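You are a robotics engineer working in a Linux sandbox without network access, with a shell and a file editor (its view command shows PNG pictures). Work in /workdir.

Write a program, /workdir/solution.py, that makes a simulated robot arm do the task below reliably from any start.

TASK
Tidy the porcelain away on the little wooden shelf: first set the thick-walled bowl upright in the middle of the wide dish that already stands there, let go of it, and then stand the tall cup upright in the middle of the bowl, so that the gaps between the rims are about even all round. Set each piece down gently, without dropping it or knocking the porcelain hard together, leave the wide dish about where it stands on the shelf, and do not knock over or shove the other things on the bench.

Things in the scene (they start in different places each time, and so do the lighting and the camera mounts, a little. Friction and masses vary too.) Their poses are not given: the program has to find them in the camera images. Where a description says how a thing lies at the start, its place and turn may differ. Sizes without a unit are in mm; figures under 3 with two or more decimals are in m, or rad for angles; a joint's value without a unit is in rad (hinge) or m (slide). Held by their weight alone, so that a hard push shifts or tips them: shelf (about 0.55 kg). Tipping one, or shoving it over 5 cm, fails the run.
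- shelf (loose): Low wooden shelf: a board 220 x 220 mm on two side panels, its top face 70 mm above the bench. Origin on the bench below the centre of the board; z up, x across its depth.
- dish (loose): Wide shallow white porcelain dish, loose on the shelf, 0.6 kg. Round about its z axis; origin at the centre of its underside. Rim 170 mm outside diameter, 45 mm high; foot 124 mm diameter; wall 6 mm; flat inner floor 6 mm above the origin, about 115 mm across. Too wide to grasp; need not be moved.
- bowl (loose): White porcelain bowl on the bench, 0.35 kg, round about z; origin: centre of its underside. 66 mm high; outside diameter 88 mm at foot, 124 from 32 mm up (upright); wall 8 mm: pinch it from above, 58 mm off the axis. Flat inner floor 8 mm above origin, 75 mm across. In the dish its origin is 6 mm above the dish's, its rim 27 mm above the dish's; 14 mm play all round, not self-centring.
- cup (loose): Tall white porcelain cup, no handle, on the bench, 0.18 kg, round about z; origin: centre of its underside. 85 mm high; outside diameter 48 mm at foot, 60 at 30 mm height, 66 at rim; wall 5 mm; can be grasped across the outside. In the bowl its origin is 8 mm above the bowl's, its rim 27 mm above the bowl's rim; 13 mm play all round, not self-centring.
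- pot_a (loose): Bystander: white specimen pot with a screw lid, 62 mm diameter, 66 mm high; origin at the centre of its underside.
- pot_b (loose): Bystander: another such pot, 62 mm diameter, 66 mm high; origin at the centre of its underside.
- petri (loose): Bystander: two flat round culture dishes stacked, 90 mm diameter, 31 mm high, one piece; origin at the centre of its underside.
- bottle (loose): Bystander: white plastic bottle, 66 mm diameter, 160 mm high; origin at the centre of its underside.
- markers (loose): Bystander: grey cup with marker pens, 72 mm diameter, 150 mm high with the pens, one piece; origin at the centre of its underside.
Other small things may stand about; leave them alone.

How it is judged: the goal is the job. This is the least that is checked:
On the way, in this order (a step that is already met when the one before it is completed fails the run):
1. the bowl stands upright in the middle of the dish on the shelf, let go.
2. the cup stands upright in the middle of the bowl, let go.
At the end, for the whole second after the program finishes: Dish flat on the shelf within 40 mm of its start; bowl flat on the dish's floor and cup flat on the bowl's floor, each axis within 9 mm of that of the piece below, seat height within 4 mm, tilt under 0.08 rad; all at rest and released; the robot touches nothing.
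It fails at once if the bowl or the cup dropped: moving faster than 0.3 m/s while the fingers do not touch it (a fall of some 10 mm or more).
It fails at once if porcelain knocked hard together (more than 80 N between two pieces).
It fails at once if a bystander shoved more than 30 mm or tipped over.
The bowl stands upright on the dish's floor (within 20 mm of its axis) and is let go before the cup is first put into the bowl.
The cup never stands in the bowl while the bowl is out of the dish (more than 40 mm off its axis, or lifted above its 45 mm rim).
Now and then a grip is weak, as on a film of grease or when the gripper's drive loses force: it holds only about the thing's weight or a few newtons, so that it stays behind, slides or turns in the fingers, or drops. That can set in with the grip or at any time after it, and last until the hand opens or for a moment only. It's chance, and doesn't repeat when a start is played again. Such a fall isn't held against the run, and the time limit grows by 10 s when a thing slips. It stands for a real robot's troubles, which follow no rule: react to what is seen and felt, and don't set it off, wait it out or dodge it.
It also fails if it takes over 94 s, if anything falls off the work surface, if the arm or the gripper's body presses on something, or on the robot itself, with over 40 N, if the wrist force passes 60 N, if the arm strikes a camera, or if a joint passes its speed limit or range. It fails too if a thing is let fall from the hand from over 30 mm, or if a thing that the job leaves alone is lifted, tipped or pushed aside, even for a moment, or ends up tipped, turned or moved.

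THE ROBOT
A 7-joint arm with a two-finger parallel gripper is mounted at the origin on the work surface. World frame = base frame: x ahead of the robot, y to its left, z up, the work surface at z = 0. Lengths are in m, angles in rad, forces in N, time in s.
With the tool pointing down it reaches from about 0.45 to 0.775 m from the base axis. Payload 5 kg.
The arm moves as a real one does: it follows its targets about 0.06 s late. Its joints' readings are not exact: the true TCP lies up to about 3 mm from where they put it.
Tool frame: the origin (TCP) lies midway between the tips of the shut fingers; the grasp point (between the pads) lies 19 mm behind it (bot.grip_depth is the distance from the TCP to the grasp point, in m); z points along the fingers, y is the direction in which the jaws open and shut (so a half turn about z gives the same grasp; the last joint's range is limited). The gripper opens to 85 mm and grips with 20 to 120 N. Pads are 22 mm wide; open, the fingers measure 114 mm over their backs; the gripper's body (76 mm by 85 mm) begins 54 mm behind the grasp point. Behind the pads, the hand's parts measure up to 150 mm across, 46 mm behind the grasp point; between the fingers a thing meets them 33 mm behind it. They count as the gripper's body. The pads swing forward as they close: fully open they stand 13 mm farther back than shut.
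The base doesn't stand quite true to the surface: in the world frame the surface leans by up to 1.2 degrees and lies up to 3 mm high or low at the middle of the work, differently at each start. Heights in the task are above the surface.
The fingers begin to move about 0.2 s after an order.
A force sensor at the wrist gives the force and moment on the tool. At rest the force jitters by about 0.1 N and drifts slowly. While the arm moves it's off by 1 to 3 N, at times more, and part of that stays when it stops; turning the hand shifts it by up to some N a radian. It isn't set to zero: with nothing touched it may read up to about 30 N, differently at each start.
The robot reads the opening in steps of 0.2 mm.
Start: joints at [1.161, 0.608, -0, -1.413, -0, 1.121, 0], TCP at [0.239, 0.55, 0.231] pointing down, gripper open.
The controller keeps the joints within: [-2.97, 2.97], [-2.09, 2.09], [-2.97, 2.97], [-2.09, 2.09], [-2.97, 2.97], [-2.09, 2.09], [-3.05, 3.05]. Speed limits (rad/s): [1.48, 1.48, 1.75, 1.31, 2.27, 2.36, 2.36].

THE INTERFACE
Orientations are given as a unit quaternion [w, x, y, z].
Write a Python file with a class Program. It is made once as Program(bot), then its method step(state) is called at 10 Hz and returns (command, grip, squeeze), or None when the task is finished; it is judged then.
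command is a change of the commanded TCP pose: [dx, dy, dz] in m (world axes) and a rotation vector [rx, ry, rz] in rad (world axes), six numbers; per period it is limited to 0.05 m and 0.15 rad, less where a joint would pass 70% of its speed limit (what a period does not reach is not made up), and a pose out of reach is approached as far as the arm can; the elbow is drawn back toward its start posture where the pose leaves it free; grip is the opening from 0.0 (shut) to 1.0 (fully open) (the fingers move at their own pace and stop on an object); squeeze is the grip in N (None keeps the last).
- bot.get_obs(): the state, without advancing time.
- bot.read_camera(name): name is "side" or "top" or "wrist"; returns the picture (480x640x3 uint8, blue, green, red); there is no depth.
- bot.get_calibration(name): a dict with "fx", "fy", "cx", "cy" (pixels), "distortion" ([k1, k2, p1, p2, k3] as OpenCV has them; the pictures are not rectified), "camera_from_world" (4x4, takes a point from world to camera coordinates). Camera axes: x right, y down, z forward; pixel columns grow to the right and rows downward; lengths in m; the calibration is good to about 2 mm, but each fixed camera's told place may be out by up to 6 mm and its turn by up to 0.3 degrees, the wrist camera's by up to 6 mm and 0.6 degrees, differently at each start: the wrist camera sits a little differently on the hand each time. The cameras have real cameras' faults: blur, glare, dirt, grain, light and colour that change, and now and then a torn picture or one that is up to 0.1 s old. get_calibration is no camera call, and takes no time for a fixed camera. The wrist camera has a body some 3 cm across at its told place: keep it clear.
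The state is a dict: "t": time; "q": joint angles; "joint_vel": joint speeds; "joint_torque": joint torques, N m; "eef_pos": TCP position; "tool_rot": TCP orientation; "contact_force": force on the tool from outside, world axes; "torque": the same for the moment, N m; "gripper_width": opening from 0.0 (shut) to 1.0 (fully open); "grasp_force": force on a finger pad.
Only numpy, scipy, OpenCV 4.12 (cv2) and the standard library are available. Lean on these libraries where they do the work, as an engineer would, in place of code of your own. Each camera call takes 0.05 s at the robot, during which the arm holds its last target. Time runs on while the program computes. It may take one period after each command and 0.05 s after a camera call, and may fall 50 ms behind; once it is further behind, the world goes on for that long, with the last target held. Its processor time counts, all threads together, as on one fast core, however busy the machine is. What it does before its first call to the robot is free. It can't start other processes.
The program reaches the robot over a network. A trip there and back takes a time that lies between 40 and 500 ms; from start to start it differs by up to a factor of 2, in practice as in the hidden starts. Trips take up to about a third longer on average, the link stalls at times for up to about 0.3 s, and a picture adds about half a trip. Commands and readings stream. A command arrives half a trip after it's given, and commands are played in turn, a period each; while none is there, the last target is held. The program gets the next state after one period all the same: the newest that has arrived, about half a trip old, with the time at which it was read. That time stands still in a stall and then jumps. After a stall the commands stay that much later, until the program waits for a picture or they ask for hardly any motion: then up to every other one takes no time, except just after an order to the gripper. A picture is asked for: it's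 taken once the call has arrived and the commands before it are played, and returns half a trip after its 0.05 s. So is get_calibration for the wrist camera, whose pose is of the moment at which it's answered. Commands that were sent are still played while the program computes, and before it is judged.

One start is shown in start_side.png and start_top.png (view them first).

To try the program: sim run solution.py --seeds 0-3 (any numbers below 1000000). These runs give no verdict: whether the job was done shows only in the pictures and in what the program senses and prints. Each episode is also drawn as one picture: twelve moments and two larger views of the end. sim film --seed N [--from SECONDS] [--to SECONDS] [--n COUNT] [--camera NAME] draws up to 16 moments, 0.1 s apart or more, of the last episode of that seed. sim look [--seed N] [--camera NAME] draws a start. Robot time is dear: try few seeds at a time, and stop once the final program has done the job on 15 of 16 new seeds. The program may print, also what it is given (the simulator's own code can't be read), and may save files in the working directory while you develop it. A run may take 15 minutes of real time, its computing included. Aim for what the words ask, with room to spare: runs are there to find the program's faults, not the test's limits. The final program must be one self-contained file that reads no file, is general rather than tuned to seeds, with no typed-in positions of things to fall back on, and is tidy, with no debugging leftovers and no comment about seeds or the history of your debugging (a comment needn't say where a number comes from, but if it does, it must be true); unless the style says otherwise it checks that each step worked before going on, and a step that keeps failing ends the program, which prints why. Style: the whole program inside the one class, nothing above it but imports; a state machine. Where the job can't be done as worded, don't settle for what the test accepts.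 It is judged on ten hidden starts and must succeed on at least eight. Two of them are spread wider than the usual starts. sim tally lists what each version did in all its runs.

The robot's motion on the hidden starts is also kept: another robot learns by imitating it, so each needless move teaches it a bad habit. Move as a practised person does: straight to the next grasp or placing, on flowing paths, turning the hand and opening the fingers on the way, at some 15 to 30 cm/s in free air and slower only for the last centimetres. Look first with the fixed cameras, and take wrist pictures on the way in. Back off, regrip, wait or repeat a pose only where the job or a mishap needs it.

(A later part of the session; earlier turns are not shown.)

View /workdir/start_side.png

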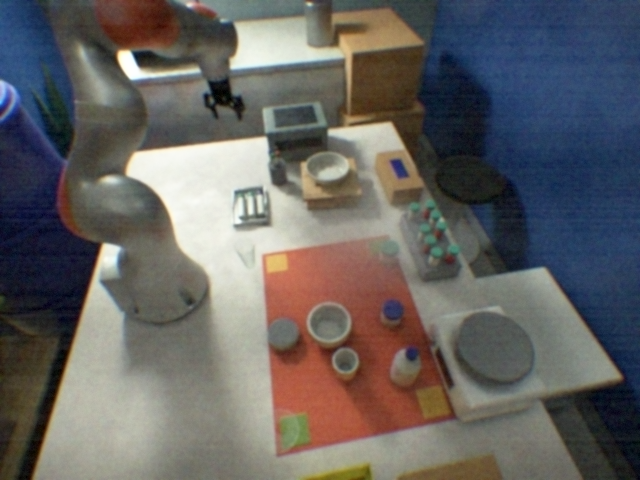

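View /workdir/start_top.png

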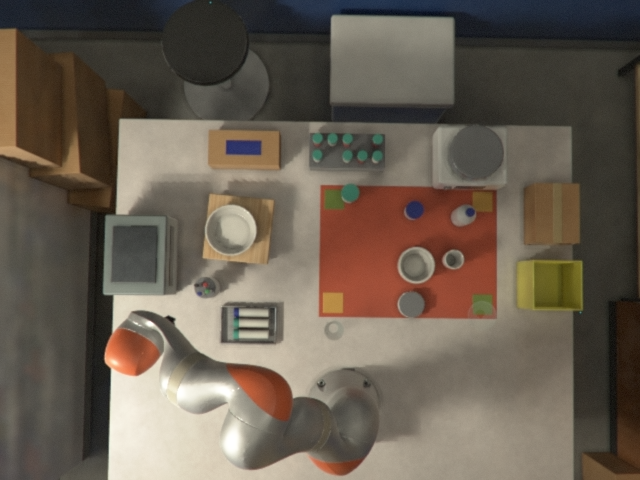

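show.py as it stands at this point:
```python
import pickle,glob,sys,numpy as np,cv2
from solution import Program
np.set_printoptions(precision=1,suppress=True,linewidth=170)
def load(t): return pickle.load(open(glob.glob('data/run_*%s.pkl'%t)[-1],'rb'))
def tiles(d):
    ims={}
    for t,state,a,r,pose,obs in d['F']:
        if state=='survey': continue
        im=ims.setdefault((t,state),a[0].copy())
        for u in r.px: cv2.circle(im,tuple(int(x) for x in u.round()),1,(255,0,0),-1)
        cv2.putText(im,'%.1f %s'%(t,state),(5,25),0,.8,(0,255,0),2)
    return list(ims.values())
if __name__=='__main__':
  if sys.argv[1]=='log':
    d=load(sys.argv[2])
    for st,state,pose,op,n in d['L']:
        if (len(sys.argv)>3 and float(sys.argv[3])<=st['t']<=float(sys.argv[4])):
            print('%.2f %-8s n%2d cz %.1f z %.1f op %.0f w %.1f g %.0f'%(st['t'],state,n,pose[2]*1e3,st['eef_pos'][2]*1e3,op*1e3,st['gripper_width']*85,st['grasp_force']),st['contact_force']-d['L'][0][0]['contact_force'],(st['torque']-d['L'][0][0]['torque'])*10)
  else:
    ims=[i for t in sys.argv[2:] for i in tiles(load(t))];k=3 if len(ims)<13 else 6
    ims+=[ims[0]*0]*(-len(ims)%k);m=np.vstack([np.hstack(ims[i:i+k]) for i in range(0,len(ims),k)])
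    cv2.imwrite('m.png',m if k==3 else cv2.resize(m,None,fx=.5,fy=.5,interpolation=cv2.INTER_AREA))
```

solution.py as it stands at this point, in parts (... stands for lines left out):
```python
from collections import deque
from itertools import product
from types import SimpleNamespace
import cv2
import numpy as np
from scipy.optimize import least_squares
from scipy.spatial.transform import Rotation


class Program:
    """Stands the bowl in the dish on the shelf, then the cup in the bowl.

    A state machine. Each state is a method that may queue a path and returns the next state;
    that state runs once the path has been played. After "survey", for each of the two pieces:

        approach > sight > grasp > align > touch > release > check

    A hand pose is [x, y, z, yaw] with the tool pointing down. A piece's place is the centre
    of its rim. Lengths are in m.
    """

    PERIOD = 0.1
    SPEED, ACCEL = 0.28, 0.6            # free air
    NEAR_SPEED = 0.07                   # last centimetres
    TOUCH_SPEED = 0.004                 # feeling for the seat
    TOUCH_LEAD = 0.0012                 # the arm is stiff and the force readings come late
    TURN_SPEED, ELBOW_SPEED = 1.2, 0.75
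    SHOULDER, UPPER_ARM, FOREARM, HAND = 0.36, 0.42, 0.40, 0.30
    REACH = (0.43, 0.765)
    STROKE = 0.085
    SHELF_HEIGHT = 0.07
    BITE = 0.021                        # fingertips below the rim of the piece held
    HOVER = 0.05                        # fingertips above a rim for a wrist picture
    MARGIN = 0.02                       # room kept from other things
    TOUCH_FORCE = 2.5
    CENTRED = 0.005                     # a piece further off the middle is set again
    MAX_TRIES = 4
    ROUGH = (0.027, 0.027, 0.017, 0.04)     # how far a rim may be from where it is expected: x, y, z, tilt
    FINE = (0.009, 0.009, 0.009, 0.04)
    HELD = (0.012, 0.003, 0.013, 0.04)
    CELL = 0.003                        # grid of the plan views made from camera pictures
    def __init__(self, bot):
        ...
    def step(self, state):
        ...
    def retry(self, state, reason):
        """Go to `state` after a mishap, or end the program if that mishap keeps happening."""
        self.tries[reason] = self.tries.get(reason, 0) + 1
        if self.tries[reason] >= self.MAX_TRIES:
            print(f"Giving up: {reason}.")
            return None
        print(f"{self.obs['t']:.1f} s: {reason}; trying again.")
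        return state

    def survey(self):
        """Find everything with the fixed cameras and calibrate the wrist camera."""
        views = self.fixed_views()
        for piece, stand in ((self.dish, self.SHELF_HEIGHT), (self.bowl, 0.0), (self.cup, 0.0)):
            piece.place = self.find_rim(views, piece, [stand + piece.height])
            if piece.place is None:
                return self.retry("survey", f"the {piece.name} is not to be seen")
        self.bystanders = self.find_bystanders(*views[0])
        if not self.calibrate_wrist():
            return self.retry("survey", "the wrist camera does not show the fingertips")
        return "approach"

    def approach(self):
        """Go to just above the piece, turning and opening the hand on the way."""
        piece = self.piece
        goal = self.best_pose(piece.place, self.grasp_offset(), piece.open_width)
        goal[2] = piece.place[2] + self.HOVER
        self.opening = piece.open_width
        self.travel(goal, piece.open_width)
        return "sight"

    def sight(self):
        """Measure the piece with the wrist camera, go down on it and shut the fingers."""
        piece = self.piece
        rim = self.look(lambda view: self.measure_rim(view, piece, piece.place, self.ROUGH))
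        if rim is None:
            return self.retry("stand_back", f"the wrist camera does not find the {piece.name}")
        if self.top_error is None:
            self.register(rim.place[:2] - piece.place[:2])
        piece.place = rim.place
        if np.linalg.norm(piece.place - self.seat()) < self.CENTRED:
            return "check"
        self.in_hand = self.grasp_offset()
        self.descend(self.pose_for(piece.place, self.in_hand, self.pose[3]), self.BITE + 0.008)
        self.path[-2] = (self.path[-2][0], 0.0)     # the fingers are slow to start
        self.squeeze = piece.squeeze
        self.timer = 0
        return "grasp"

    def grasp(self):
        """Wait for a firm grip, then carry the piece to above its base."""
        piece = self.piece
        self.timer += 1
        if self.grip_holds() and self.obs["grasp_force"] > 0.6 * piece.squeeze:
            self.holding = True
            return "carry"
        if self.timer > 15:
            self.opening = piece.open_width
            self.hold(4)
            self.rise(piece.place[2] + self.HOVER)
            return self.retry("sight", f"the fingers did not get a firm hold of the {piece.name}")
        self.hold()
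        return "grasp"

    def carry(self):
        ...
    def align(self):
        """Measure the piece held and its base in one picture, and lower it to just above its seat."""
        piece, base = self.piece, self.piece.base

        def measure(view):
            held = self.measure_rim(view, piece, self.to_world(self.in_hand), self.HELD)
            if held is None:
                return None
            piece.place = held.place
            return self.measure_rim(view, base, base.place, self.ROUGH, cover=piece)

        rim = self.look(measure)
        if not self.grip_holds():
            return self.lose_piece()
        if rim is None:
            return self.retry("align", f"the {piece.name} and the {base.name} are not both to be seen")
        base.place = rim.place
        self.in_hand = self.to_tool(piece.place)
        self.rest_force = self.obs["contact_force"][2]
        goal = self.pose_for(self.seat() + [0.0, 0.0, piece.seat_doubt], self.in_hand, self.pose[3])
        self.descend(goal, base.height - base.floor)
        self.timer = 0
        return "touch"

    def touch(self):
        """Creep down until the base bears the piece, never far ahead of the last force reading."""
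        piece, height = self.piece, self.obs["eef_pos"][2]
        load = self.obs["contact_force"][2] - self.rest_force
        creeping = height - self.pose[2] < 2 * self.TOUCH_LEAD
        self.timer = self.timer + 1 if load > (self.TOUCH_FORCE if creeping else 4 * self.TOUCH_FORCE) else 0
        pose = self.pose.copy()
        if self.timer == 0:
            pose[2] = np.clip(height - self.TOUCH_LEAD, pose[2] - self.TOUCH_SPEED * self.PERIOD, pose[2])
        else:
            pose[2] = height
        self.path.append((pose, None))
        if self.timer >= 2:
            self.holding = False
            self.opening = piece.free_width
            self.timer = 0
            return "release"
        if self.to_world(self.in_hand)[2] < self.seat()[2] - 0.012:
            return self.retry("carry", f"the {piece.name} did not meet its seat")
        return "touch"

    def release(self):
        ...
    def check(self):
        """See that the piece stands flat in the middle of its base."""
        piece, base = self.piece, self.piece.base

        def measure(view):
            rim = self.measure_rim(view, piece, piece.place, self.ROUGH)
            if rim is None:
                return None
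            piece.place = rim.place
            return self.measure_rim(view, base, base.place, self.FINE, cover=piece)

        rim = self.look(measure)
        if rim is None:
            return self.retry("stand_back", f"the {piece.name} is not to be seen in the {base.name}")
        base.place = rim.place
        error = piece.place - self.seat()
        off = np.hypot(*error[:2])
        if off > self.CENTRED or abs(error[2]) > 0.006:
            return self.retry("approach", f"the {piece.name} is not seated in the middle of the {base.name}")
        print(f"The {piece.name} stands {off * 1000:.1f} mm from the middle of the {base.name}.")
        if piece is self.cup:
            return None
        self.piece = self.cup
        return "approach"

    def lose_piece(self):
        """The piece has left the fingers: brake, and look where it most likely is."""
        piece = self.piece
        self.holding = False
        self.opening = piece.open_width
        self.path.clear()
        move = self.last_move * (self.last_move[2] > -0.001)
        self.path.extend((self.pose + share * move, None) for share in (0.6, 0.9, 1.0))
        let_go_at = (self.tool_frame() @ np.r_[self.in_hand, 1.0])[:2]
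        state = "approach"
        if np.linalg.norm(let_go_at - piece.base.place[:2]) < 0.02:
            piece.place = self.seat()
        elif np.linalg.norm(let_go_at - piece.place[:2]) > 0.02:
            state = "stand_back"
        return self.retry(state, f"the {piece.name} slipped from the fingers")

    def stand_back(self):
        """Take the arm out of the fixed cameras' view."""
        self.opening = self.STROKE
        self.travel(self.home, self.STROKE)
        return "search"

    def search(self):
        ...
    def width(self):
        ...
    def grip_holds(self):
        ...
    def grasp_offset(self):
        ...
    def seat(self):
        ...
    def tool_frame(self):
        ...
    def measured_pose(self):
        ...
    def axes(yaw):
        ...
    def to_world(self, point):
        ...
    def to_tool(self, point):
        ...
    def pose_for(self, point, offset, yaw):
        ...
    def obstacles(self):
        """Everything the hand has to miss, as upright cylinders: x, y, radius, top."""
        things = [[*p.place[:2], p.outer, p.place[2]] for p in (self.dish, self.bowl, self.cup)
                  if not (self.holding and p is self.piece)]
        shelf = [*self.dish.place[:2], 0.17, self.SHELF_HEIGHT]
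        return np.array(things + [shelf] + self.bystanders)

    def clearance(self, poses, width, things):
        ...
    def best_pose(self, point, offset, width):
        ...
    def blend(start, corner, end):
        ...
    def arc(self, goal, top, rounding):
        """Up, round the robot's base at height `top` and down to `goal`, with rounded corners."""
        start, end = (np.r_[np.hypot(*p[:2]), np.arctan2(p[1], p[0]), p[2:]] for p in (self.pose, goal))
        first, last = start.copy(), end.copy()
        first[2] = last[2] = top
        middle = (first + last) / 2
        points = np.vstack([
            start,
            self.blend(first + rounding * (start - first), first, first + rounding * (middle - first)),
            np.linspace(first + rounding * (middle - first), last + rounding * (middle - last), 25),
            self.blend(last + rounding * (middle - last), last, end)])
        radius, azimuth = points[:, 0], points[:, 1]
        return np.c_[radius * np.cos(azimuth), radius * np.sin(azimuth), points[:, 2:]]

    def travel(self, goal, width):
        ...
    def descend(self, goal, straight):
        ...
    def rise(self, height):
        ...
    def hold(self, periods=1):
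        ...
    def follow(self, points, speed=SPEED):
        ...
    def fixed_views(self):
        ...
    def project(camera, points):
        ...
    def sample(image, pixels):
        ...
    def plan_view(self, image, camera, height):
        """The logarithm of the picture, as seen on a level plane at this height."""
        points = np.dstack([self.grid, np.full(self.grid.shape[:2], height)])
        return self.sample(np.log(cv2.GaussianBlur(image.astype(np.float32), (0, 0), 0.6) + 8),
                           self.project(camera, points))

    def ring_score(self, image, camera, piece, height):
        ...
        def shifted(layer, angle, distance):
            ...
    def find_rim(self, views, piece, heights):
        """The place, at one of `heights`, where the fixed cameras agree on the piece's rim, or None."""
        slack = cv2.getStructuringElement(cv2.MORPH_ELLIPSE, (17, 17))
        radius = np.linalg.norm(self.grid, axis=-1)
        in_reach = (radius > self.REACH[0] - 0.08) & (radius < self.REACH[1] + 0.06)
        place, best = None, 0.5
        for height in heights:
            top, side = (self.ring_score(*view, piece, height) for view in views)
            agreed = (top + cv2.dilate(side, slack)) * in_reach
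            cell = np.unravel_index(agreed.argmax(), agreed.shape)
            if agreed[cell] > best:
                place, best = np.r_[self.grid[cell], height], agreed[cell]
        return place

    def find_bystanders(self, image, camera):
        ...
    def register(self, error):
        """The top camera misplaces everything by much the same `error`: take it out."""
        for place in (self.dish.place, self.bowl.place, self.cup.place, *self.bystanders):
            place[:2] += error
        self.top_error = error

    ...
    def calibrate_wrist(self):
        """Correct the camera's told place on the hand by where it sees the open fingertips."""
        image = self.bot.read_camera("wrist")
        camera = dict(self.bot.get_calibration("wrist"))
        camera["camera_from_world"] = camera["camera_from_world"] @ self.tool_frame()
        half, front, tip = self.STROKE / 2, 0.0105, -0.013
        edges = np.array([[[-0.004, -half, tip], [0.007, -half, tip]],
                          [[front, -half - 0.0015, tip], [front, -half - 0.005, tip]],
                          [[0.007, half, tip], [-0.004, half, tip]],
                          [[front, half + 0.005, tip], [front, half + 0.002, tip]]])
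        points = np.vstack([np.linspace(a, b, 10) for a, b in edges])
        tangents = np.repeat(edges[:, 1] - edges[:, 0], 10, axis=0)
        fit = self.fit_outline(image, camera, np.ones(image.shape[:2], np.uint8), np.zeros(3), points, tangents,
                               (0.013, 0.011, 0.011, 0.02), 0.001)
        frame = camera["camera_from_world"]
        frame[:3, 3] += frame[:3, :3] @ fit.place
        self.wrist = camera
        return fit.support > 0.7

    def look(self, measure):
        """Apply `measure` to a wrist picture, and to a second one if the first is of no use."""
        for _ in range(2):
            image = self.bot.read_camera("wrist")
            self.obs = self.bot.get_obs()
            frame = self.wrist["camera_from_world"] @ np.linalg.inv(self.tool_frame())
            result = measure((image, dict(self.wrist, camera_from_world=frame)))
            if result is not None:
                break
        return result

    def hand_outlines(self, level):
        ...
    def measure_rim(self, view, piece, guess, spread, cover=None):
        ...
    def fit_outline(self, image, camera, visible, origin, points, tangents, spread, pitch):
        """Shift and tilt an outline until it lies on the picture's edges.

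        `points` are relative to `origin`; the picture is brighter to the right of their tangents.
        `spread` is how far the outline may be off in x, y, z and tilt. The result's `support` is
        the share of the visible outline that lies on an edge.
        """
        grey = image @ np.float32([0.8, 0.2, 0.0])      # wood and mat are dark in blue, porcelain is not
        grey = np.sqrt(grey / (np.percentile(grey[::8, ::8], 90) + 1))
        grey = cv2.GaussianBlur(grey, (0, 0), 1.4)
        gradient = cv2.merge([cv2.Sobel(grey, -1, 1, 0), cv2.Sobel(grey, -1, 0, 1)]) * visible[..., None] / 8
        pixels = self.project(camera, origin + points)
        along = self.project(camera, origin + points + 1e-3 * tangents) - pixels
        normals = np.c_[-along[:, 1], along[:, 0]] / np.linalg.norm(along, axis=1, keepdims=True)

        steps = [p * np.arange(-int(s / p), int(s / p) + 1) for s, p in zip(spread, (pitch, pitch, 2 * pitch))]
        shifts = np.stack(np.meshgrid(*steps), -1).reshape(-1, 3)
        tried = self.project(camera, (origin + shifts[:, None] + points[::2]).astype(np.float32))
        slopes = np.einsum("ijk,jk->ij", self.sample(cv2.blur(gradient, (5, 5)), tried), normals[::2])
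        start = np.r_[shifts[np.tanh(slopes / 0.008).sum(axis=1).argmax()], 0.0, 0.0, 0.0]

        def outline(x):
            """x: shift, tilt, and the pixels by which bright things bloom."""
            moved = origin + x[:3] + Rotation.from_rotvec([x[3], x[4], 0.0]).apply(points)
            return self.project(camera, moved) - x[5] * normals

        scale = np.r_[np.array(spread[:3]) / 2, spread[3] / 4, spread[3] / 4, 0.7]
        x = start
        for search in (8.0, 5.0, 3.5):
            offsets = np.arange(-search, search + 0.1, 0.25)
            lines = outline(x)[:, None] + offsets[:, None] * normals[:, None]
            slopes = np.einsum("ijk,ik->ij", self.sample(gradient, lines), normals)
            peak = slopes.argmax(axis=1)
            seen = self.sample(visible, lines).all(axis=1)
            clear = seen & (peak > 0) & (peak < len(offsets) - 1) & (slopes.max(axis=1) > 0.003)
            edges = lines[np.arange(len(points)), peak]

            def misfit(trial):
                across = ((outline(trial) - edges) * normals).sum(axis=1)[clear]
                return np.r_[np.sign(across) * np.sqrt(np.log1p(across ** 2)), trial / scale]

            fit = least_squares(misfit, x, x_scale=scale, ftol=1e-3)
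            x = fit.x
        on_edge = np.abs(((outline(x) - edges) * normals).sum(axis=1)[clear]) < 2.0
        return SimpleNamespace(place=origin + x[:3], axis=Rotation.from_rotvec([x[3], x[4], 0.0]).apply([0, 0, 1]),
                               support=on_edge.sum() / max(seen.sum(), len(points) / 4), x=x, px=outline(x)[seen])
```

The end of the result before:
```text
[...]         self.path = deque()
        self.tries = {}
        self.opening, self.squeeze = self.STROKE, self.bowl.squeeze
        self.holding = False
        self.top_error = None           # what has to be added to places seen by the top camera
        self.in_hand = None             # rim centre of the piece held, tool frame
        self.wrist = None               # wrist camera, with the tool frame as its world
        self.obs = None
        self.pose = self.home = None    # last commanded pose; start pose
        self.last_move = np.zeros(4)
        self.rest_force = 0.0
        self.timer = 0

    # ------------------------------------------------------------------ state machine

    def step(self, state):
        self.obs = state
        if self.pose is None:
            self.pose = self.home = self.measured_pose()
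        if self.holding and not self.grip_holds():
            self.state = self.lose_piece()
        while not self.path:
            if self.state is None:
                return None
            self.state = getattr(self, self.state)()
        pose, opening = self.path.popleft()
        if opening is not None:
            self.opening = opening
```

```bash
cd /workdir; cp solution.py v2_solution.py; cat > solution.py <<'E'
from collections import deque
from itertools import product
from types import SimpleNamespace

import cv2
import numpy as np
from scipy.optimize import least_squares
from scipy.spatial.transform import Rotation


class Program:
    """Stands the bowl in the dish on the shelf, then the cup in the bowl.

    A state machine. Each state is a method that may queue a path and returns the next state,
    which runs once that path has been played. After "survey", for each of the two pieces:

        approach > sight > grasp > carry > align > touch > release > withdraw > check

    A piece that is lost is looked for again (stand_back > search), and a cup that has fallen
    over is stood up (sight_lying > lay_down > regrip > stand_up > clear_off).

    A hand pose is [x, y, z, yaw, lean]; lean is about the jaws' axis and is 0 with the tool
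    pointing down. A piece's place is the centre of its rim. Units are m, rad, N and s.
    """

    # The robot
    PERIOD = 0.1
    SHOULDER, UPPER_ARM, FOREARM, HAND = 0.36, 0.42, 0.40, 0.30
    REACH = (0.43, 0.765)
    STROKE = 0.085

    # Motion
    SPEED, ACCEL = 0.28, 0.6            # in free air
    TURN_SPEED, LEAN_SPEED, ELBOW_SPEED = 1.2, 0.6, 0.75
    NEAR_SPEED = 0.07                   # over the last centimetres
    TOUCH_SPEED = 0.004                 # feeling for the seat
    TOUCH_LEAD = 0.0012                 # the arm is stiff and the force readings come late
    SEAT_DOUBT = 0.003                  # feeling starts this far above the seat
    HOVER = 0.05                        # fingertips above a rim for a wrist picture
    MARGIN = 0.02                       # room kept from other things
    BITE = 0.021                        # fingertips below the rim of the piece held

    # A cup on its side is held at a point on its axis, LYING_GRIP from its foot
    LYING_GRIP, LYING_HEIGHT = 0.067, 0.0315
    RIGHTING_LEAN = 0.76                # half the turn that stands it up

    # Seeing and judging
    SHELF_HEIGHT = 0.07
    CELL = 0.003                        # of the plan views made from the fixed cameras' pictures
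    ROUGH = (0.027, 0.027, 0.017, 0.04)     # how far off a rim may be in x, y, z and tilt
    FINE = (0.009, 0.009, 0.009, 0.04)
    HELD = (0.012, 0.003, 0.017, 0.04)
    CENTRED = 0.005                     # a piece further from the middle is set again
    MAX_TRIES = 4

    def __init__(self, bot):
        self.bot = bot
        self.dish = SimpleNamespace(
            name="dish", outer=0.085, inner=0.079, height=0.045, floor=0.006)
        self.bowl = SimpleNamespace(
            name="bowl", outer=0.062, inner=0.054, height=0.066, floor=0.008, weight=3.4,
            base=self.dish, start=None, sure_score=0.62, squeeze=40.0,
            grip=np.array([0.0, -0.058, -self.BITE]), held_width=0.008, open_width=0.036)
        self.cup = SimpleNamespace(
            name="cup", outer=0.033, inner=0.028, height=0.085, floor=0.005, weight=1.8,
            base=self.bowl, start=None, sure_score=0.85, squeeze=25.0,
            grip=np.array([0.0, 0.0, -self.BITE - 0.006]), held_width=0.064, open_width=self.STROKE)
        self.piece = self.bowl
        self.bystanders = []            # upright cylinders: x, y, radius, top
        self.grid = np.stack(np.meshgrid(np.arange(0.15, 0.95, self.CELL),
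                                         np.arange(-0.7, 0.7, self.CELL), indexing="ij"), -1)
        self.first_top_picture = None
        self.top_error = np.zeros(2)    # to be added to places seen by the top camera
        self.wrist = None               # the wrist camera, with the tool frame as its world

        self.state = "survey"
        self.then = None                # the state that follows "grasp" or "release"
        self.tries = {}
        self.timer = 0
        self.obs = None
        self.path = deque()             # poses, each with a new opening or None
        self.pose = self.home = None    # the pose last commanded; the start pose
        self.last_move = np.zeros(5)
        self.opening, self.squeeze = self.STROKE, self.bowl.squeeze
        self.holding = False
        self.in_hand = None             # the place of the piece held, in the tool frame
        self.rest_force = self.lowest = self.mouth = None

    def step(self, state):
        self.obs = state
        if self.pose is None:
            self.pose = self.home = self.measured_pose()
        if self.holding and not self.piece_in_fingers():
            self.state = self.lose_piece()
        while not self.path:
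            if self.state is None:
                return None
            self.state = getattr(self, self.state)()
        pose, opening = self.path.popleft()
        if opening is not None:
            self.opening = opening
        turn = Rotation.from_matrix(self.axes(pose) @ self.axes(self.pose).T).as_rotvec()
        self.last_move, self.pose = pose - self.pose, pose
        return np.r_[self.last_move[:3], turn], self.opening / self.STROKE, self.squeeze

    def retry(self, state, reason):
        """Go to `state` after a mishap, or end the program if that mishap keeps happening."""
        self.tries[reason] = self.tries.get(reason, 0) + 1
        if self.tries[reason] >= self.MAX_TRIES:
            print(f"Giving up: {reason}.")
            return None
        print(f"{self.obs['t']:.1f} s: {reason}; trying again.")
        return state

    # ------------------------------------------------------------------ states of the job

    def survey(self):
        """Find everything with the fixed cameras and calibrate the wrist camera."""
        views = self.fixed_views()
        self.first_top_picture = views[0][0]
        self.bystanders = self.find_bystanders(*views[0])
        for piece, stand in ((self.dish, self.SHELF_HEIGHT), (self.bowl, 0.0), (self.cup, 0.0)):
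            piece.place = self.find_rim(views, piece, [stand + piece.height], 0.5)
            if piece.place is None:
                return self.retry("survey", f"the {piece.name} is not to be seen")
        if not self.calibrate_wrist():
            return self.retry("survey", "the wrist camera does not show the fingertips")
        return "approach"

    def approach(self):
        """Go to just above the piece, turning and opening the hand on the way."""
        piece = self.piece
        goal = self.best_pose(piece.place, piece.grip, piece.open_width)
        goal[2] = piece.place[2] + self.HOVER
        self.opening = piece.open_width
        self.travel(goal, piece.open_width)
        return "sight"

    def sight(self):
        """Measure the piece with the wrist camera and go down on it."""
        piece = self.piece
        place = self.look(lambda view: self.measure_rim(view, piece, piece.place, self.ROUGH))
        if place is None:
            return self.retry("stand_back", f"the wrist camera does not find the {piece.name}")
        if self.bowl.start is None:
            self.register(place[:2] - piece.place[:2])
        if piece.start is None:
            piece.start = place - [0.0, 0.0, piece.height]
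        piece.place = place
        if np.linalg.norm(place - self.seat()) < self.CENTRED:
            return "check"
        self.in_hand = piece.grip
        self.descend(self.pose_for(place, self.pose[3]), self.BITE + 0.008)
        return self.shut_fingers(piece.squeeze, "carry")

    def grasp(self):
        """Wait for a firm grip."""
        piece = self.piece
        self.timer += 1
        if abs(self.width() - piece.held_width) < 0.006 and self.obs["grasp_force"] > 0.6 * self.squeeze:
            self.holding = True
            return self.then
        if self.timer > 15:
            self.opening = piece.open_width
            self.hold(4)
            self.rise(self.BITE + self.HOVER)
            return self.retry("sight" if self.then == "carry" else "stand_back",
                              f"the fingers did not get a firm hold of the {piece.name}")
        self.hold()
        return "grasp"

    def carry(self):
        """Take the piece to just above its base."""
        piece = self.piece
        above = piece.base.place + [0.0, 0.0, piece.height + self.MARGIN + 0.008]
        self.travel(self.best_pose(above, self.in_hand, piece.held_width), piece.held_width)
        return "align"

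    def align(self):
        """Measure the piece held and its base in one picture, and lower it to its seat."""
        piece, base = self.piece, self.piece.base
        places = self.look(lambda view: self.measure_pair(view, self.to_world(self.in_hand), self.HELD, self.ROUGH))
        if not self.piece_in_fingers():
            return self.lose_piece()
        if places is None:
            print(f"{self.obs['t']:.1f} s: the {piece.name} is askew or unclear; setting it down by feel.")
            doubt = self.BITE
        else:
            piece.place, base.place = places
            self.in_hand = self.axes(self.pose).T @ (piece.place - self.pose[:3])
            doubt = self.SEAT_DOUBT
        seated = self.pose_for(self.seat(), self.pose[3])
        self.descend(seated + [0.0, 0.0, doubt, 0.0, 0.0], base.height - base.floor - doubt)
        return self.set_down(seated, "withdraw")

    def touch(self):
        """Creep down until the piece is borne from below, never far ahead of the last reading."""
        piece, height = self.piece, self.obs["eef_pos"][2]
        load = self.obs["contact_force"][2] - self.rest_force
        creeping = height - self.pose[2] < 2 * self.TOUCH_LEAD
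        self.timer = self.timer + 1 if load > (1.3 * piece.weight if creeping else 12.0) else 0
        pose = self.pose.copy()
        if self.timer:
            pose[2] = height
        else:
            pose[2] = np.clip(height - self.TOUCH_LEAD, pose[2] - self.TOUCH_SPEED * self.PERIOD, pose[2])
        self.path.append((pose, None))
        if self.timer >= 2:
            self.holding = False
            self.opening = min(piece.held_width + 0.021, self.STROKE)
            self.timer = 0
            return "release"
        if pose[2] < self.lowest:
            return self.retry("carry" if self.then == "withdraw" else "feel_lower",
                              f"the {piece.name} did not meet its seat")
        return "touch"

    def release(self):
        """Wait for the fingers to come free."""
        self.timer += 1
        if self.width() > self.piece.held_width + 0.005 and self.obs["grasp_force"] < 1.0:
            return self.then
        if self.timer > 25:
            print(f"Giving up: the fingers do not let go of the {self.piece.name}.")
            return None
        self.hold()
        return "release"

    def withdraw(self):
        self.piece.place = self.seat()
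        self.rise(self.BITE + self.HOVER)
        return "check"

    def check(self):
        """See that the piece stands flat in the middle of its base."""
        piece, base = self.piece, self.piece.base
        places = self.look(lambda view: self.measure_pair(view, piece.place, self.ROUGH, self.FINE))
        if places is None:
            return self.retry("stand_back", f"the {piece.name} is not to be seen in the {base.name}")
        piece.place, base.place = places
        error = piece.place - self.seat()
        off = np.hypot(*error[:2])
        if off > self.CENTRED or abs(error[2]) > 0.007:
            return self.retry("approach", f"the {piece.name} is not seated in the middle of the {base.name}")
        print(f"The {piece.name} stands {off * 1000:.1f} mm from the middle of the {base.name}.")
        if piece is self.cup:
            return None
        self.piece = self.cup
        return "approach"

    # ------------------------------------------------------------------ states after a mishap

    def lose_piece(self):
        """The piece has left the fingers: brake, and look where it most likely is."""
        piece = self.piece
        self.holding = False
        self.opening = piece.open_width
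        self.path.clear()
        move = self.last_move * (self.last_move[2] > -0.001)
        self.path.extend((self.pose + share * move, None) for share in (0.6, 0.9, 1.0))
        lost_at = self.to_world(self.in_hand, self.measured_pose())
        state = "approach"
        if np.hypot(*(lost_at - piece.base.place)[:2]) < 0.02:
            piece.place = self.seat()
        elif np.hypot(*(lost_at - piece.place)[:2]) > 0.02 or self.then not in ("carry", "withdraw"):
            state = "stand_back"
        return self.retry(state, f"the {piece.name} slipped from the fingers")

    def stand_back(self):
        """Take the arm out of the fixed cameras' view."""
        self.opening = self.STROKE
        self.travel(self.home, self.STROKE)
        return "search"

    def search(self):
        """Find a lost piece: upright on the bench, on the shelf or in its base, or the cup lying."""
        piece, views = self.piece, self.fixed_views()
        heights = [piece.height, self.SHELF_HEIGHT + piece.height, self.seat()[2]]
        place = self.find_rim(views, piece, heights, piece.sure_score)
        if place is not None:
            piece.place = place + np.r_[self.top_error, 0.0]
            return "approach"
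        found = self.find_lying_cup(views[0]) if piece is self.cup else None
        if found is None:
            return self.retry("search", f"the {piece.name} is not to be found where the hand can take it")
        print(f"{self.obs['t']:.1f} s: the cup lies on its side; standing it up.")
        piece.place, self.mouth = found
        self.in_hand = np.array([0.0, 0.0, -0.015])
        goal = self.pose_for(piece.place, self.yaw_along(self.mouth, piece.place))
        self.travel(goal + [0.0, 0.0, 0.12, 0.0, 0.0], self.STROKE)
        return "sight_lying"

    def sight_lying(self):
        """Measure the lying cup with the wrist camera and go down across it."""
        cup = self.cup
        found = self.look(self.measure_lying_cup)
        if found is None:
            return self.retry("stand_back", "the wrist camera does not find the lying cup")
        cup.place, self.mouth = found
        self.descend(self.pose_for(cup.place, self.yaw_along(self.mouth, cup.place, self.pose[3])), 0.06)
        return self.shut_fingers(40.0, "lay_down")

    def lay_down(self):
        """Lay the cup where a piece stood at the start, so that the hand can lean along it both ways."""
        things = self.obstacles()

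        def room(choice):
            spot, yaw = choice
            line = spot[:2] + np.linspace(-0.18, 0.18, 9)[:, None] * [np.cos(yaw), np.sin(yaw)]
            return (np.linalg.norm(line[:, None] - things[:, :2], axis=-1) - things[:, 2]).min()

        side = np.sign(self.pose[3] - self.azimuth(self.pose)) or 1.0
        spot, yaw = max(((spot, self.azimuth(spot) + side * turn) for spot in (self.bowl.start, self.cup.start)
                         for turn in (1.3, 1.57, 1.85)), key=room)
        self.mouth += yaw - self.pose[3]
        self.cup.place = spot + [0.0, 0.0, self.LYING_HEIGHT]
        laid = self.pose_for(self.cup.place, yaw)
        self.rise(0.07)
        return self.lower_onto_bench(laid, "regrip")

    def regrip(self):
        """Lean the open hand toward the cup's mouth and grip again."""
        self.in_hand = np.array([0.0, 0.0, -0.012])
        self.swing(self.cup.place, self.RIGHTING_LEAN * np.sign(np.cos(self.mouth - self.pose[3])), 0.006)
        return self.shut_fingers(40.0, "stand_up")

    def stand_up(self):
        """Lift the cup and lean the hand the other way, which brings the cup upright."""
        foot = self.cup.place - [0.0, 0.0, self.LYING_HEIGHT]
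        self.cup.place = foot + [0.0, 0.0, self.cup.height]
        stood = self.pose_for(foot + [0.0, 0.0, self.LYING_GRIP], self.pose[3], -self.pose[4])
        self.swing(foot + [0.0, 0.0, self.LYING_GRIP + 0.008], stood[4], 0.04)
        return self.set_down(stood, "clear_off")

    def clear_off(self):
        self.swing(self.cup.place + [0.0, 0.0, self.HOVER + 0.01], 0.0, 0.03)
        self.hold()
        return "sight"

    # ------------------------------------------------------------------ hand and piece

    def shut_fingers(self, squeeze, then):
        """Order the fingers shut just before the path ends, as they are slow to start."""
        self.path[-2] = (self.path[-2][0], 0.0)
        self.squeeze, self.then, self.timer = squeeze, then, 0
        return "grasp"

    def set_down(self, seated, then):
        """Have the path followed by feeling for the seat, which is expected at the pose `seated`."""
        self.rest_force = self.obs["contact_force"][2]
        self.lowest = seated[2] - 0.012
        self.then, self.timer = then, 0
        return "touch"

    def width(self):
        return self.obs["gripper_width"] * self.STROKE

    def piece_in_fingers(self):
        return self.width() > self.piece.held_width - 0.006

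    def seat(self):
        """The place of the piece when it stands in the middle of its base."""
        base = self.piece.base
        return base.place + [0.0, 0.0, base.floor - base.height + self.piece.height]

    @staticmethod
    def azimuth(point):
        return np.arctan2(point[1], point[0])

    @staticmethod
    def axes(pose):
        """The tool's axes, as columns."""
        return Rotation.from_euler("ZYX", [pose[3], pose[4], np.pi]).as_matrix()

    def measured_pose(self):
        position = self.obs["eef_pos"]
        yaw, lean, _ = Rotation.from_quat(self.obs["tool_rot"], scalar_first=True).as_euler("ZYX")
        return np.r_[position, np.unwrap([self.azimuth(position), yaw])[1], lean]

    def tool_frame(self):
        frame = np.eye(4)
        frame[:3, :3], frame[:3, 3] = self.axes(self.pose), self.pose[:3]
        return frame

    def to_world(self, point, pose=None):
        pose = self.pose if pose is None else pose
        return pose[:3] + point @ self.axes(pose).T

    def pose_for(self, place, yaw, lean=0.0, offset=None):
        """The pose that brings the piece held, or else `offset` in the tool frame, to `place`."""
        pose = np.r_[place, yaw, lean]
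        pose[:3] -= self.axes(pose) @ (self.in_hand if offset is None else offset)
        return pose

    def yaw_along(self, heading, place, near=None):
        """The yaw closest to `near`, or to pointing outward, that sets the jaws across `heading`."""
        near = self.azimuth(place) if near is None else near
        return near + (heading - near + np.pi / 2) % np.pi - np.pi / 2

    # ------------------------------------------------------------------ planning

    def obstacles(self):
        """Everything the hand has to miss, as upright cylinders: x, y, radius, top."""
        pieces = [[*piece.place[:2], piece.outer, piece.place[2]] for piece in (self.dish, self.bowl, self.cup)
                  if not (self.holding and piece is self.piece)]
        shelf = [*self.dish.place[:2], 0.17, self.SHELF_HEIGHT]
        return np.array(pieces + [shelf] + self.bystanders)

    def clearance(self, poses, width, things):
        """The room between each thing and the upright hand, with what it holds, at each pose."""
        finger = width / 2 + 0.007
        parts = [[0.0, 0.0, 0.05, 0.07], [0.071, -0.025, 0.025, 0.12]]     # x, y, radius, underside
        for side in (-1, 1):
            parts += [[0.0, side * finger, 0.013, 0.0], [0.0, side * (finger + 0.008), 0.02, 0.04]]
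        if self.holding:
            x, y, z = self.in_hand
            if self.then == "lay_down":
                parts.append([x, y, self.LYING_GRIP + 0.005, -z - self.cup.outer])
            else:
                parts.append([x, y, self.piece.outer, -z - self.piece.height])
        x, y, radius, underside = np.array(parts).T[:, :, None]
        px, py, pz, yaw, _ = poses.T[:, :, None, None]
        c, s = np.cos(yaw), np.sin(yaw)
        beside = np.hypot(px + c * x + s * y - things[:, 0], py + s * x - c * y - things[:, 1])
        return np.maximum(beside - radius - things[:, 2], pz + underside - things[:, 3]).min(axis=1)

    def best_pose(self, place, offset, width):
        """The pose with `offset` at `place` that is in reach, has room and needs least turning."""
        turns = np.linspace(-2.6, 2.6, 53)
        poses = np.array([self.pose_for(place, self.azimuth(place) + turn, offset=offset) for turn in turns])
        things = self.obstacles()
        things = things[np.hypot(*(things[:, :2] - place[:2]).T) > 0.03]
        room = self.clearance(poses, width, things).min(axis=1)
        radius = np.hypot(poses[:, 0], poses[:, 1])
        beyond = np.maximum(self.REACH[0] - radius, radius - self.REACH[1] + 0.02)
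        cost = (np.abs(turns - self.pose[3] + self.azimuth(self.pose)) + 0.3 * np.abs(turns)
                + 150 * np.maximum(self.MARGIN - room, 0) + 60 * np.maximum(beyond, 0))
        return poses[cost.argmin()]

    @staticmethod
    def blend(start, corner, end):
        u = np.linspace(0.0, 1.0, 25)[:, None]
        return (1 - u) ** 2 * start + 2 * u * (1 - u) * corner + u ** 2 * end

    def arc(self, goal, top, rounding):
        """Up, round the robot's base at height `top` and down to `goal`, with rounded corners."""
        start, end = (np.r_[np.hypot(*p[:2]), self.azimuth(p), p[2:]] for p in (self.pose, goal))
        first, last = start.copy(), end.copy()
        first[2] = last[2] = top
        level_from, level_to = first + rounding * (last - first) / 2, last + rounding * (first - last) / 2
        points = np.vstack([start, self.blend(first + rounding * (start - first), first, level_from),
                            np.linspace(level_from, level_to, 25),
                            self.blend(level_to, last, last + rounding * (end - last)), end])
        radius, azimuth = points[:, 0], points[:, 1]
        return np.c_[radius * np.cos(azimuth), radius * np.sin(azimuth), points[:, 2:]]

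    def travel(self, goal, width, least_lift=0.0):
        """Queue the lowest, roundest arc to `goal` that clears everything, and a moment to settle."""
        things = self.obstacles()
        at_ends = self.clearance(np.array([self.pose, goal]), width, things).min(axis=0)
        wanted = np.minimum(at_ends - 0.003, self.MARGIN)
        for lift, rounding in product(np.arange(least_lift, 0.2, 0.015), (0.9, 0.6, 0.3)):
            points = self.arc(goal, max(self.pose[2], goal[2]) + lift, rounding)
            if (self.clearance(points, width, things) >= wanted).all():
                break
        self.follow(points)
        self.hold()

    def descend(self, goal, straight):
        """Queue a curve down to `goal` whose last `straight` is vertical, and slow at the end."""
        over, corner = goal.copy(), goal.copy()
        over[2] += straight
        corner[2] = (over[2] + self.pose[2]) / 2
        points = np.vstack([self.blend(self.pose, corner, over), np.linspace(over, goal, 25)])
        self.follow(points, np.where(points[:, 2] < goal[2] + 0.015, self.NEAR_SPEED, self.SPEED))

    def swing(self, place, lean, lift):
        """Queue a change of lean about the point held, which goes to `place` by a curve `lift` high."""
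        start, end = np.r_[self.to_world(self.in_hand), self.pose[4]], np.r_[place, lean]
        corner = np.r_[start[:2], max(start[2], end[2]) + lift, start[3]]
        points = self.blend(start, corner, end)
        self.follow(np.array([self.pose_for(point[:3], self.pose[3], point[3]) for point in points]))

    def rise(self, distance):
        self.follow(np.linspace(self.pose, self.pose + [0.0, 0.0, distance, 0.0, 0.0], 25))
        self.hold()

    def hold(self, periods=1):
        self.path.extend([(self.path[-1][0] if self.path else self.pose, None)] * periods)

    def follow(self, points, speed=SPEED):
        """Queue poses along `points`, one a period, within the limits of speed and acceleration."""
        span = np.hypot(np.hypot(points[:, 0], points[:, 1]), points[:, 2] + self.HAND - self.SHOULDER)
        elbow = np.arccos(np.clip((span ** 2 - self.UPPER_ARM ** 2 - self.FOREARM ** 2)
                                  / (2 * self.UPPER_ARM * self.FOREARM), -1.0, 1.0))
        turning = np.abs(np.diff(np.c_[points[:, 3:], elbow], axis=0))
        turning *= self.SPEED / np.array([self.TURN_SPEED, self.LEAN_SPEED, self.ELBOW_SPEED])
        length = np.maximum(np.linalg.norm(np.diff(points[:, :3], axis=0), axis=1), turning.max(axis=1))
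        along = np.r_[0.0, np.cumsum(length + 1e-7)]
        fine = np.linspace(0.0, along[-1], 200)
        limit = np.interp(fine, along, np.broadcast_to(speed, along.shape))
        limit[[0, -1]] = 0.0
        v = np.sqrt((limit ** 2 + 2 * self.ACCEL * np.abs(fine[:, None] - fine)).min(axis=1))
        time = np.r_[0.0, np.cumsum(2 * np.diff(fine) / (v[1:] + v[:-1]))]
        ticks = np.linspace(0.0, time[-1], int(time[-1] / self.PERIOD) + 2)[1:]
        reached = np.interp(ticks, time, fine)
        poses = np.array([np.interp(reached, along, column) for column in points.T]).T
        self.path.extend((pose, None) for pose in poses)

    # ------------------------------------------------------------------ pictures

    @staticmethod
    def project(camera, points):
        frame = camera["camera_from_world"]
        local = points @ frame[:3, :3].T + frame[:3, 3]
        flat = local[..., :2] / local[..., 2:]
        square = flat[..., :1] ** 2 + flat[..., 1:] ** 2
        flat = flat * (1 + camera["distortion"][0] * square + camera["distortion"][1] * square ** 2)
        return flat * [camera["fx"], camera["fy"]] + [camera["cx"], camera["cy"]]

    @staticmethod
    def sample(image, pixels):
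        return cv2.remap(image, pixels.astype(np.float32), None, cv2.INTER_LINEAR)

    @staticmethod
    def gradient(image, blur):
        """The slope of brightness, mostly of blue: wood and mat are dark in it, porcelain is not."""
        grey = image @ np.float32([0.8, 0.2, 0.0])
        grey = cv2.GaussianBlur(np.sqrt(grey / (np.percentile(grey[::8, ::8], 90) + 1)), (0, 0), blur)
        return cv2.merge([cv2.Sobel(grey, -1, 1, 0), cv2.Sobel(grey, -1, 0, 1)]) / 8

    def slopes(self, gradient, pixels, normals):
        """The gradient along `normals` at `pixels`, which has a row for each trial."""
        return np.einsum("ijk,jk->ij", self.sample(gradient, pixels), normals)

    @staticmethod
    def circle(count):
        angle = np.linspace(0.0, 2 * np.pi, count, endpoint=False)
        return np.c_[np.cos(angle), np.sin(angle), np.zeros(count)]

    # ------------------------------------------------------------------ fixed cameras

    def fixed_views(self):
        return [(self.bot.read_camera(name), self.bot.get_calibration(name)) for name in ("top", "side")]

    def plan_view(self, image, camera, height):
        """The logarithm of the picture, as seen on a level plane at this height."""
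        points = np.dstack([self.grid, np.full(self.grid.shape[:2], height)])
        return self.sample(np.log(cv2.GaussianBlur(image.astype(np.float32), (0, 0), 0.6) + 8),
                           self.project(camera, points))

    def ring_score(self, image, camera, piece, height):
        """How well a white rim, with a shaded wall inside and colour outside, fits at each cell."""
        pad, gap = 40, 0.011
        plan = cv2.copyMakeBorder(self.plan_view(image, camera, height), *[pad] * 4, cv2.BORDER_REPLICATE)
        bright = (plan[..., 0] + plan[..., 1]) / 0.24
        warm = (plan[..., 2] - plan[..., 0]) / 0.3
        rows, columns = self.grid.shape[:2]

        def shifted(layer, offset):
            i, j = pad + np.rint(offset[:2] / self.CELL).astype(int)
            return layer[i:i + rows, j:j + columns]

        radius, score = (piece.outer + piece.inner) / 2, 0.0
        for outward in self.circle(24):
            within, on, beyond = (outward * (radius + step) for step in (-gap, 0.0, gap))
            inside = np.clip(shifted(bright, on) - shifted(bright, within), -1, 1)
            outside = np.clip(shifted(bright, on) - shifted(bright, beyond), -1, 1)
            colour = np.clip(shifted(warm, beyond) - shifted(warm, within), -1, 1)
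            score = score + inside + (outside + np.minimum(inside, outside)) / 2 + colour
        return cv2.GaussianBlur(score / (3 * 24), (0, 0), 0.8)

    def find_rim(self, views, piece, heights, least_score):
        """The place, at one of `heights`, where the fixed cameras agree on the piece's rim, or None."""
        slack = cv2.getStructuringElement(cv2.MORPH_ELLIPSE, (17, 17))
        radius = np.linalg.norm(self.grid, axis=-1)
        doubt = np.float32((radius < self.REACH[0] - 0.08) | (radius > self.REACH[1] + 0.06)) * 2
        for x, y, size, _ in self.bystanders:
            row, column = np.rint(([x, y] - self.top_error - self.grid[0, 0]) / self.CELL).astype(int).tolist()
            cv2.circle(doubt, (column, row), round(size / self.CELL), 0.25, -1)
        place = None
        for height in heights:
            top, side = (self.ring_score(*view, piece, height) for view in views)
            agreed = top + cv2.dilate(side, slack) - doubt
            cell = np.unravel_index(agreed.argmax(), agreed.shape)
            if agreed[cell] > least_score:
                place, least_score = np.r_[self.grid[cell], height], agreed[cell]
        return place

    def find_bystanders(self, image, camera):
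        """Pots by their wide blue or green lids; the bottle and other tall things by small caps."""
        found = []
        for height, radius, areas in ((0.066, 0.033, (12e-4, 50e-4)), (0.16, 0.038, (0.4e-4, 14e-4))):
            plan = self.plan_view(image, camera, height)
            tint = plan[..., :2] - plan[..., 2:]
            cool = (tint - np.median(tint[::4, ::4], axis=(0, 1))).max(axis=-1)
            _, _, stats, centres = cv2.connectedComponentsWithStats((cool > 0.3).astype(np.uint8))
            for area, centre in zip(stats[1:, cv2.CC_STAT_AREA] * self.CELL ** 2, centres[1:]):
                if areas[0] < area < areas[1]:
                    found.append(np.r_[self.grid[0, 0] + centre[::-1] * self.CELL, radius, height])
        return found

    def register(self, error):
        """The top camera misplaces everything by much the same `error`: take it out."""
        for place in (self.dish.place, self.bowl.place, self.cup.place, *self.bystanders):
            place[:2] += error
        self.top_error = error

    # ------------------------------------------------------------------ wrist camera

    def calibrate_wrist(self):
        """Correct the camera's told place on the hand by where it sees the open fingertips."""
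        image = self.bot.read_camera("wrist")
        camera = dict(self.bot.get_calibration("wrist"))
        frame = camera["camera_from_world"] = camera["camera_from_world"] @ self.tool_frame()
        half, front, tip = self.STROKE / 2, 0.0105, -0.013
        edges = np.array([[[-0.004, -half, tip], [0.007, -half, tip]],
                          [[front, -half - 0.0015, tip], [front, -half - 0.005, tip]],
                          [[0.007, half, tip], [-0.004, half, tip]],
                          [[front, half + 0.005, tip], [front, half + 0.002, tip]]])
        points = np.vstack([np.linspace(a, b, 10) for a, b in edges])
        tangents = np.repeat(edges[:, 1] - edges[:, 0], 10, axis=0)
        shift, support = self.fit_outline((image, camera), np.ones(image.shape[:2], np.uint8), np.zeros(3),
                                          points, tangents, (0.013, 0.011, 0.011, 0.02), 0.001)
        frame[:3, 3] += frame[:3, :3] @ shift
        self.wrist = camera
        return support > 0.7

    def look(self, measure):
        """Apply `measure` to a wrist picture, and to a second one if the first is of no use."""
        for _ in range(2):
            image = self.bot.read_camera("wrist")
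            self.obs = self.bot.get_obs()
            if np.abs(self.obs["joint_vel"]).max() < 0.03:
                self.pose = self.measured_pose()
            frame = self.wrist["camera_from_world"] @ np.linalg.inv(self.tool_frame())
            result = measure((image, dict(self.wrist, camera_from_world=frame)))
            if result is not None:
                break
        return result

    def visible(self, view, level, solids=()):
        """A mask of the picture without `solids` and without the parts of the fingers above `level`."""
        image, camera = view
        half = self.width() / 2
        tip = max(level - self.pose[2], 0.013 * self.obs["gripper_width"] ** 2)
        solids = list(solids)
        for side in (-1, 1):
            finger = (side * half, side * (half + 0.014))
            for box in (((-0.011, 0.011), finger, (-tip, -0.058)), ((-0.018, 0.018), finger, (-0.045, -0.058)),
                        ((-0.02, 0.02), (side * min(half, 0.025), side * (half + 0.035)), (-0.058, -0.08))):
                solids.append(self.to_world(np.array(list(product(*box)))))
        hidden = np.zeros(image.shape[:2], np.uint8)
        for solid in solids:
            cv2.fillConvexPoly(hidden, cv2.convexHull(self.project(camera, solid).astype(np.int32)), 1)
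        return 1 - cv2.dilate(hidden, np.ones((9, 9), np.uint8))

    def measure_rim(self, view, piece, guess, spread, solids=()):
        """The place of a piece that is thought to be within `spread` of `guess`, or None."""
        outward = self.circle(72)
        around = np.cross([0.0, 0.0, 1.0], outward)
        shift, support = self.fit_outline(view, self.visible(view, guess[2], solids), guess,
                                          np.vstack([outward * piece.outer, outward * piece.inner]),
                                          np.vstack([-around, around]), spread, 0.002)
        return guess + shift if support > 0.37 else None

    def measure_pair(self, view, guess, spread, base_spread):
        """The places of the piece and of its base, which it partly hides, or None."""
        piece, base = self.piece, self.piece.base
        place = self.measure_rim(view, piece, guess, spread)
        if place is None:
            return None
        rim = place + self.circle(24) * piece.outer
        wall = np.vstack([rim, rim - [0.0, 0.0, piece.height / 2]])
        below = self.measure_rim(view, base, base.place, base_spread, [wall])
        return None if below is None else (place, below)

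    def fit_outline(self, view, visible, origin, points, tangents, spread, pitch):
        """The shift that lays an outline on the picture's edges, and the share of it that then fits.

        `points` are relative to `origin`; the picture is brighter to the right of their tangents.
        `spread` is how far off the outline may be in x, y, z and tilt.
        """
        image, camera = view
        gradient = self.gradient(image, 1.4) * visible[..., None]
        along = self.project(camera, origin + points + 1e-3 * tangents) - self.project(camera, origin + points)
        normals = np.c_[-along[:, 1], along[:, 0]] / np.linalg.norm(along, axis=1, keepdims=True)

        steps = [p * np.arange(-int(s / p), int(s / p) + 1) for s, p in zip(spread, (pitch, pitch, 2 * pitch))]
        shifts = np.stack(np.meshgrid(*steps), -1).reshape(-1, 3)
        trials = self.project(camera, origin + shifts[:, None] + points[::2])
        scores = np.tanh(self.slopes(cv2.blur(gradient, (5, 5)), trials, normals[::2]) / 0.008).sum(axis=1)

        def outline(x):
            """x: shift, tilt, and the pixels by which bright things bloom."""
            tilted = Rotation.from_rotvec([x[3], x[4], 0.0]).apply(points)
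            return self.project(camera, origin + x[:3] + tilted) - x[5] * normals

        def gaps(x):
            return ((outline(x) - edges) * normals).sum(axis=1)[clear]

        def misfit(x):
            gap = gaps(x)
            return np.r_[np.sign(gap) * np.sqrt(np.log1p(gap ** 2)), x / scale]

        scale = np.r_[np.array(spread[:3]) / 2, spread[3] / 4, spread[3] / 4, 0.7]
        best = np.r_[shifts[scores.argmax()], 0.0, 0.0, 0.0]
        for reach in (8.0, 5.0, 3.5):
            offsets = np.arange(-reach, reach + 0.1, 0.25)
            trials = outline(best) + offsets[:, None, None] * normals
            slopes = self.slopes(gradient, trials, normals)
            peak = slopes.argmax(axis=0)
            seen = self.sample(visible, trials).all(axis=0)
            clear = seen & (peak > 0) & (peak < len(offsets) - 1) & (slopes.max(axis=0) > 0.003)
            edges = trials[peak, np.arange(len(points))]
            best = least_squares(misfit, best, x_scale=scale, ftol=1e-3).x
        return best[:3], (np.abs(gaps(best)) < 2.0).sum() / max(seen.sum(), len(points) / 4)

    # ------------------------------------------------------------------ a cup on its side

    def bench_height(self, spot):
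        """From a plane through the heights measured under the three pieces."""
        marks = np.array([self.bowl.start, self.cup.start,
                          self.dish.place - [0.0, 0.0, self.SHELF_HEIGHT + self.dish.height]])
        rows = np.vstack([np.c_[np.ones(3), marks[:, :2] - spot[:2]], 0.15 * np.eye(3)[1:]])
        return np.linalg.lstsq(rows, np.r_[marks[:, 2], 0.0, 0.0], rcond=None)[0][0]

    def match_lying_cup(self, camera, gradients, places, headings):
        """The place and mouth heading at which the cup's silhouette best lies on an edge in all of
        `gradients`, and how well it does."""
        middle = places.mean(axis=0)
        shifts = self.project(camera, places) - self.project(camera, middle)
        best = (None, None, 0.0)
        for heading in headings:
            axes = Rotation.from_euler("ZY", [heading, 2 * self.RIGHTING_LEAN])
            body = np.vstack([self.circle(24) * radius + [0.0, 0.0, height - self.LYING_GRIP]
                              for radius, height in ((0.024, 0.0), (0.03, 0.03), (0.033, 0.085))])
            hull = cv2.convexHull(self.project(camera, middle + axes.apply(body)).astype(np.float32))[:, 0]
            hull = np.vstack([hull, hull[:1]])
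            along = np.r_[0.0, np.cumsum(np.linalg.norm(np.diff(hull, axis=0), axis=1))]
            pixels = np.array([np.interp(np.arange(48) * along[-1] / 48, along, column) for column in hull.T]).T
            tangents = np.roll(pixels, -1, axis=0) - np.roll(pixels, 1, axis=0)
            normals = np.c_[-tangents[:, 1], tangents[:, 0]] / np.linalg.norm(tangents, axis=1, keepdims=True)
            slopes = np.min([np.abs(self.slopes(g, pixels + shifts[:, None], normals)) for g in gradients], axis=0)
            scores = np.tanh(slopes).mean(axis=1)
            if scores.max() > best[2]:
                best = (places[scores.argmax()], heading, scores.max())
        return best

    def find_lying_cup(self, view):
        """Place and mouth heading of the cup on the bench, from the edges new to the top camera, or None."""
        image, camera = view
        now, before = (self.gradient(picture, 0.8) / 0.03 for picture in (image, self.first_top_picture))
        change = cv2.blur(np.minimum(np.linalg.norm(now, axis=-1), np.linalg.norm(now - before, axis=-1)), (25, 25))
        places = np.c_[self.grid.reshape(-1, 2), np.full(self.grid.size // 2, self.LYING_HEIGHT)]
        radius = np.hypot(places[:, 0], places[:, 1])
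        places = places[(radius > self.REACH[0] - 0.03) & (radius < self.REACH[1])
                        & (np.hypot(*(places - self.dish.place)[:, :2].T) > 0.11)]
        columns, rows = np.clip(self.project(camera, places), 0, [639, 479]).astype(int).T
        places = places[np.argsort(-change[rows, columns])[:3000]]
        place, heading, score = self.match_lying_cup(camera, [now, now - before], places, np.arange(24) * np.pi / 12)
        if score < 0.45:
            return None
        return place + np.r_[self.top_error, self.bench_height(place)], heading

    def measure_lying_cup(self, view):
        """Place and mouth heading of the lying cup from a wrist picture, or None."""
        image, camera = view
        visible = self.visible(view, 0.0)[..., None]
        place, heading = self.cup.place, self.mouth
        for blur, span, turns in ((4.0, 0.045, np.arange(36) * np.pi / 18), (1.5, 0.006, np.linspace(-0.2, 0.2, 17))):
            steps = np.linspace(-span, span, 25)
            places = place + np.array(list(product(steps, steps, [0.0])))
            gradient = self.gradient(image, blur) * visible / 0.006
            place, heading, score = self.match_lying_cup(camera, [gradient], places, heading + turns)
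        return (place, heading) if score > 0.45 else None
E
python3 - <<'E'
s=open('/workdir/solution.py').read()
def rep(a,b,c=1):
    global s
    assert a in s,a
    s=s.replace(a,b)
rep('''            return self.retry("carry" if self.then == "withdraw" else "feel_lower",
                              f"the {piece.name} did not meet its seat")
''','''            self.lowest -= 0.004
            return self.retry("touch", f"the {piece.name} has not met its seat")
''')
rep('''        self.rise(0.07)
        return self.lower_onto_bench(laid, "regrip")
''','''        self.travel(laid + [0.0, 0.0, 0.008, 0.0, 0.0], self.cup.held_width, least_lift=0.06)
        return self.set_down(laid, "regrip")
''')
rep('''        self.rest_force = self.obs["contact_force"][2]
        self.lowest = seated[2] - 0.012
''','''        self.rest_force = self.obs["contact_force"][2] if then == "withdraw" else None
        self.lowest = seated[2] - 0.01
''')
rep('''        load = self.obs["contact_force"][2] - self.rest_force
        creeping = height - self.pose[2] < 2 * self.TOUCH_LEAD
''','''        creeping = height - self.pose[2] < 2 * self.TOUCH_LEAD
        if self.rest_force is None:
            self.hold()
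            if np.abs(self.obs["joint_vel"]).max() < 0.03 and abs(height - self.pose[2]) < self.TOUCH_LEAD:
                self.rest_force = self.obs["contact_force"][2]
            return "touch"
        load = self.obs["contact_force"][2] - self.rest_force
''')
open('/workdir/solution.py','w').write(s)
E
cat > tl.py <<'E'
from show import *
import time
np.set_printoptions(precision=3)
for t in('17464','17463','16404'):
    d=load(t);p=Program(None);v=d['V']
    for pc,h in((p.dish,.115),(p.bowl,.066),(p.cup,.085)): pc.place=p.find_rim(v[0],pc,[h],.5);pc.start=pc.place*[1,1,0]
    p.first_top_picture=v[0][0][0];m=p.match_lying_cup
    p.match_lying_cup=lambda *a:(print(r:=m(*a)),r)[1]
    for k in v[1:]: t0=time.time();p.find_lying_cup(k[0]);print(time.time()-t0)
    print('none');p.first_top_picture=v[-1][0][0];p.find_lying_cup(v[0][0])
E
python3 tl.py
```

```text
(array([0.465, 0.161, 0.032]), np.float64(3.141592653589793), np.float64(0.7722943371034133))
0.19452500343322754
(array([0.465, 0.161, 0.032]), np.float64(3.141592653589793), np.float64(0.7715123466817607))
0.18972373008728027
(array([0.465, 0.161, 0.032]), np.float64(3.141592653589793), np.float64(0.7681326557255276))
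0.1803598403930664
(array([0.465, 0.161, 0.032]), np.float64(3.141592653589793), np.float64(0.7669811813608595))
0.18328356742858887
none
(array([ 0.483, -0.274,  0.032]), np.float64(3.141592653589793), np.float64(0.708755322002898))
(array([0.426, 0.032, 0.032]), np.float64(0.2617993877991494), np.float64(0.9095672999308952))
0.17532110214233398
(array([0.429, 0.032, 0.032]), np.float64(0.2617993877991494), np.float64(0.9067699352169223))
0.18416881561279297
(array([0.426, 0.032, 0.032]), np.float64(0.2617993877991494), np.float64(0.9107516444548471))
0.18351006507873535
(array([0.426, 0.032, 0.032]), np.float64(0.2617993877991494), np.float64(0.9115743039399847))
0.17261052131652832
none
(array([ 0.399, -0.286,  0.032]), np.float64(3.926990816987241), np.float64(0.6843033078151469))
(array([ 0.612, -0.139,  0.032]), np.float64(1.3089969389957472), np.float64(0.6715625991720034))
0.19829893112182617
none
(array([ 0.639, -0.001,  0.032]), np.float64(1.3089969389957472), np.float64(0.7340952389051044))
```

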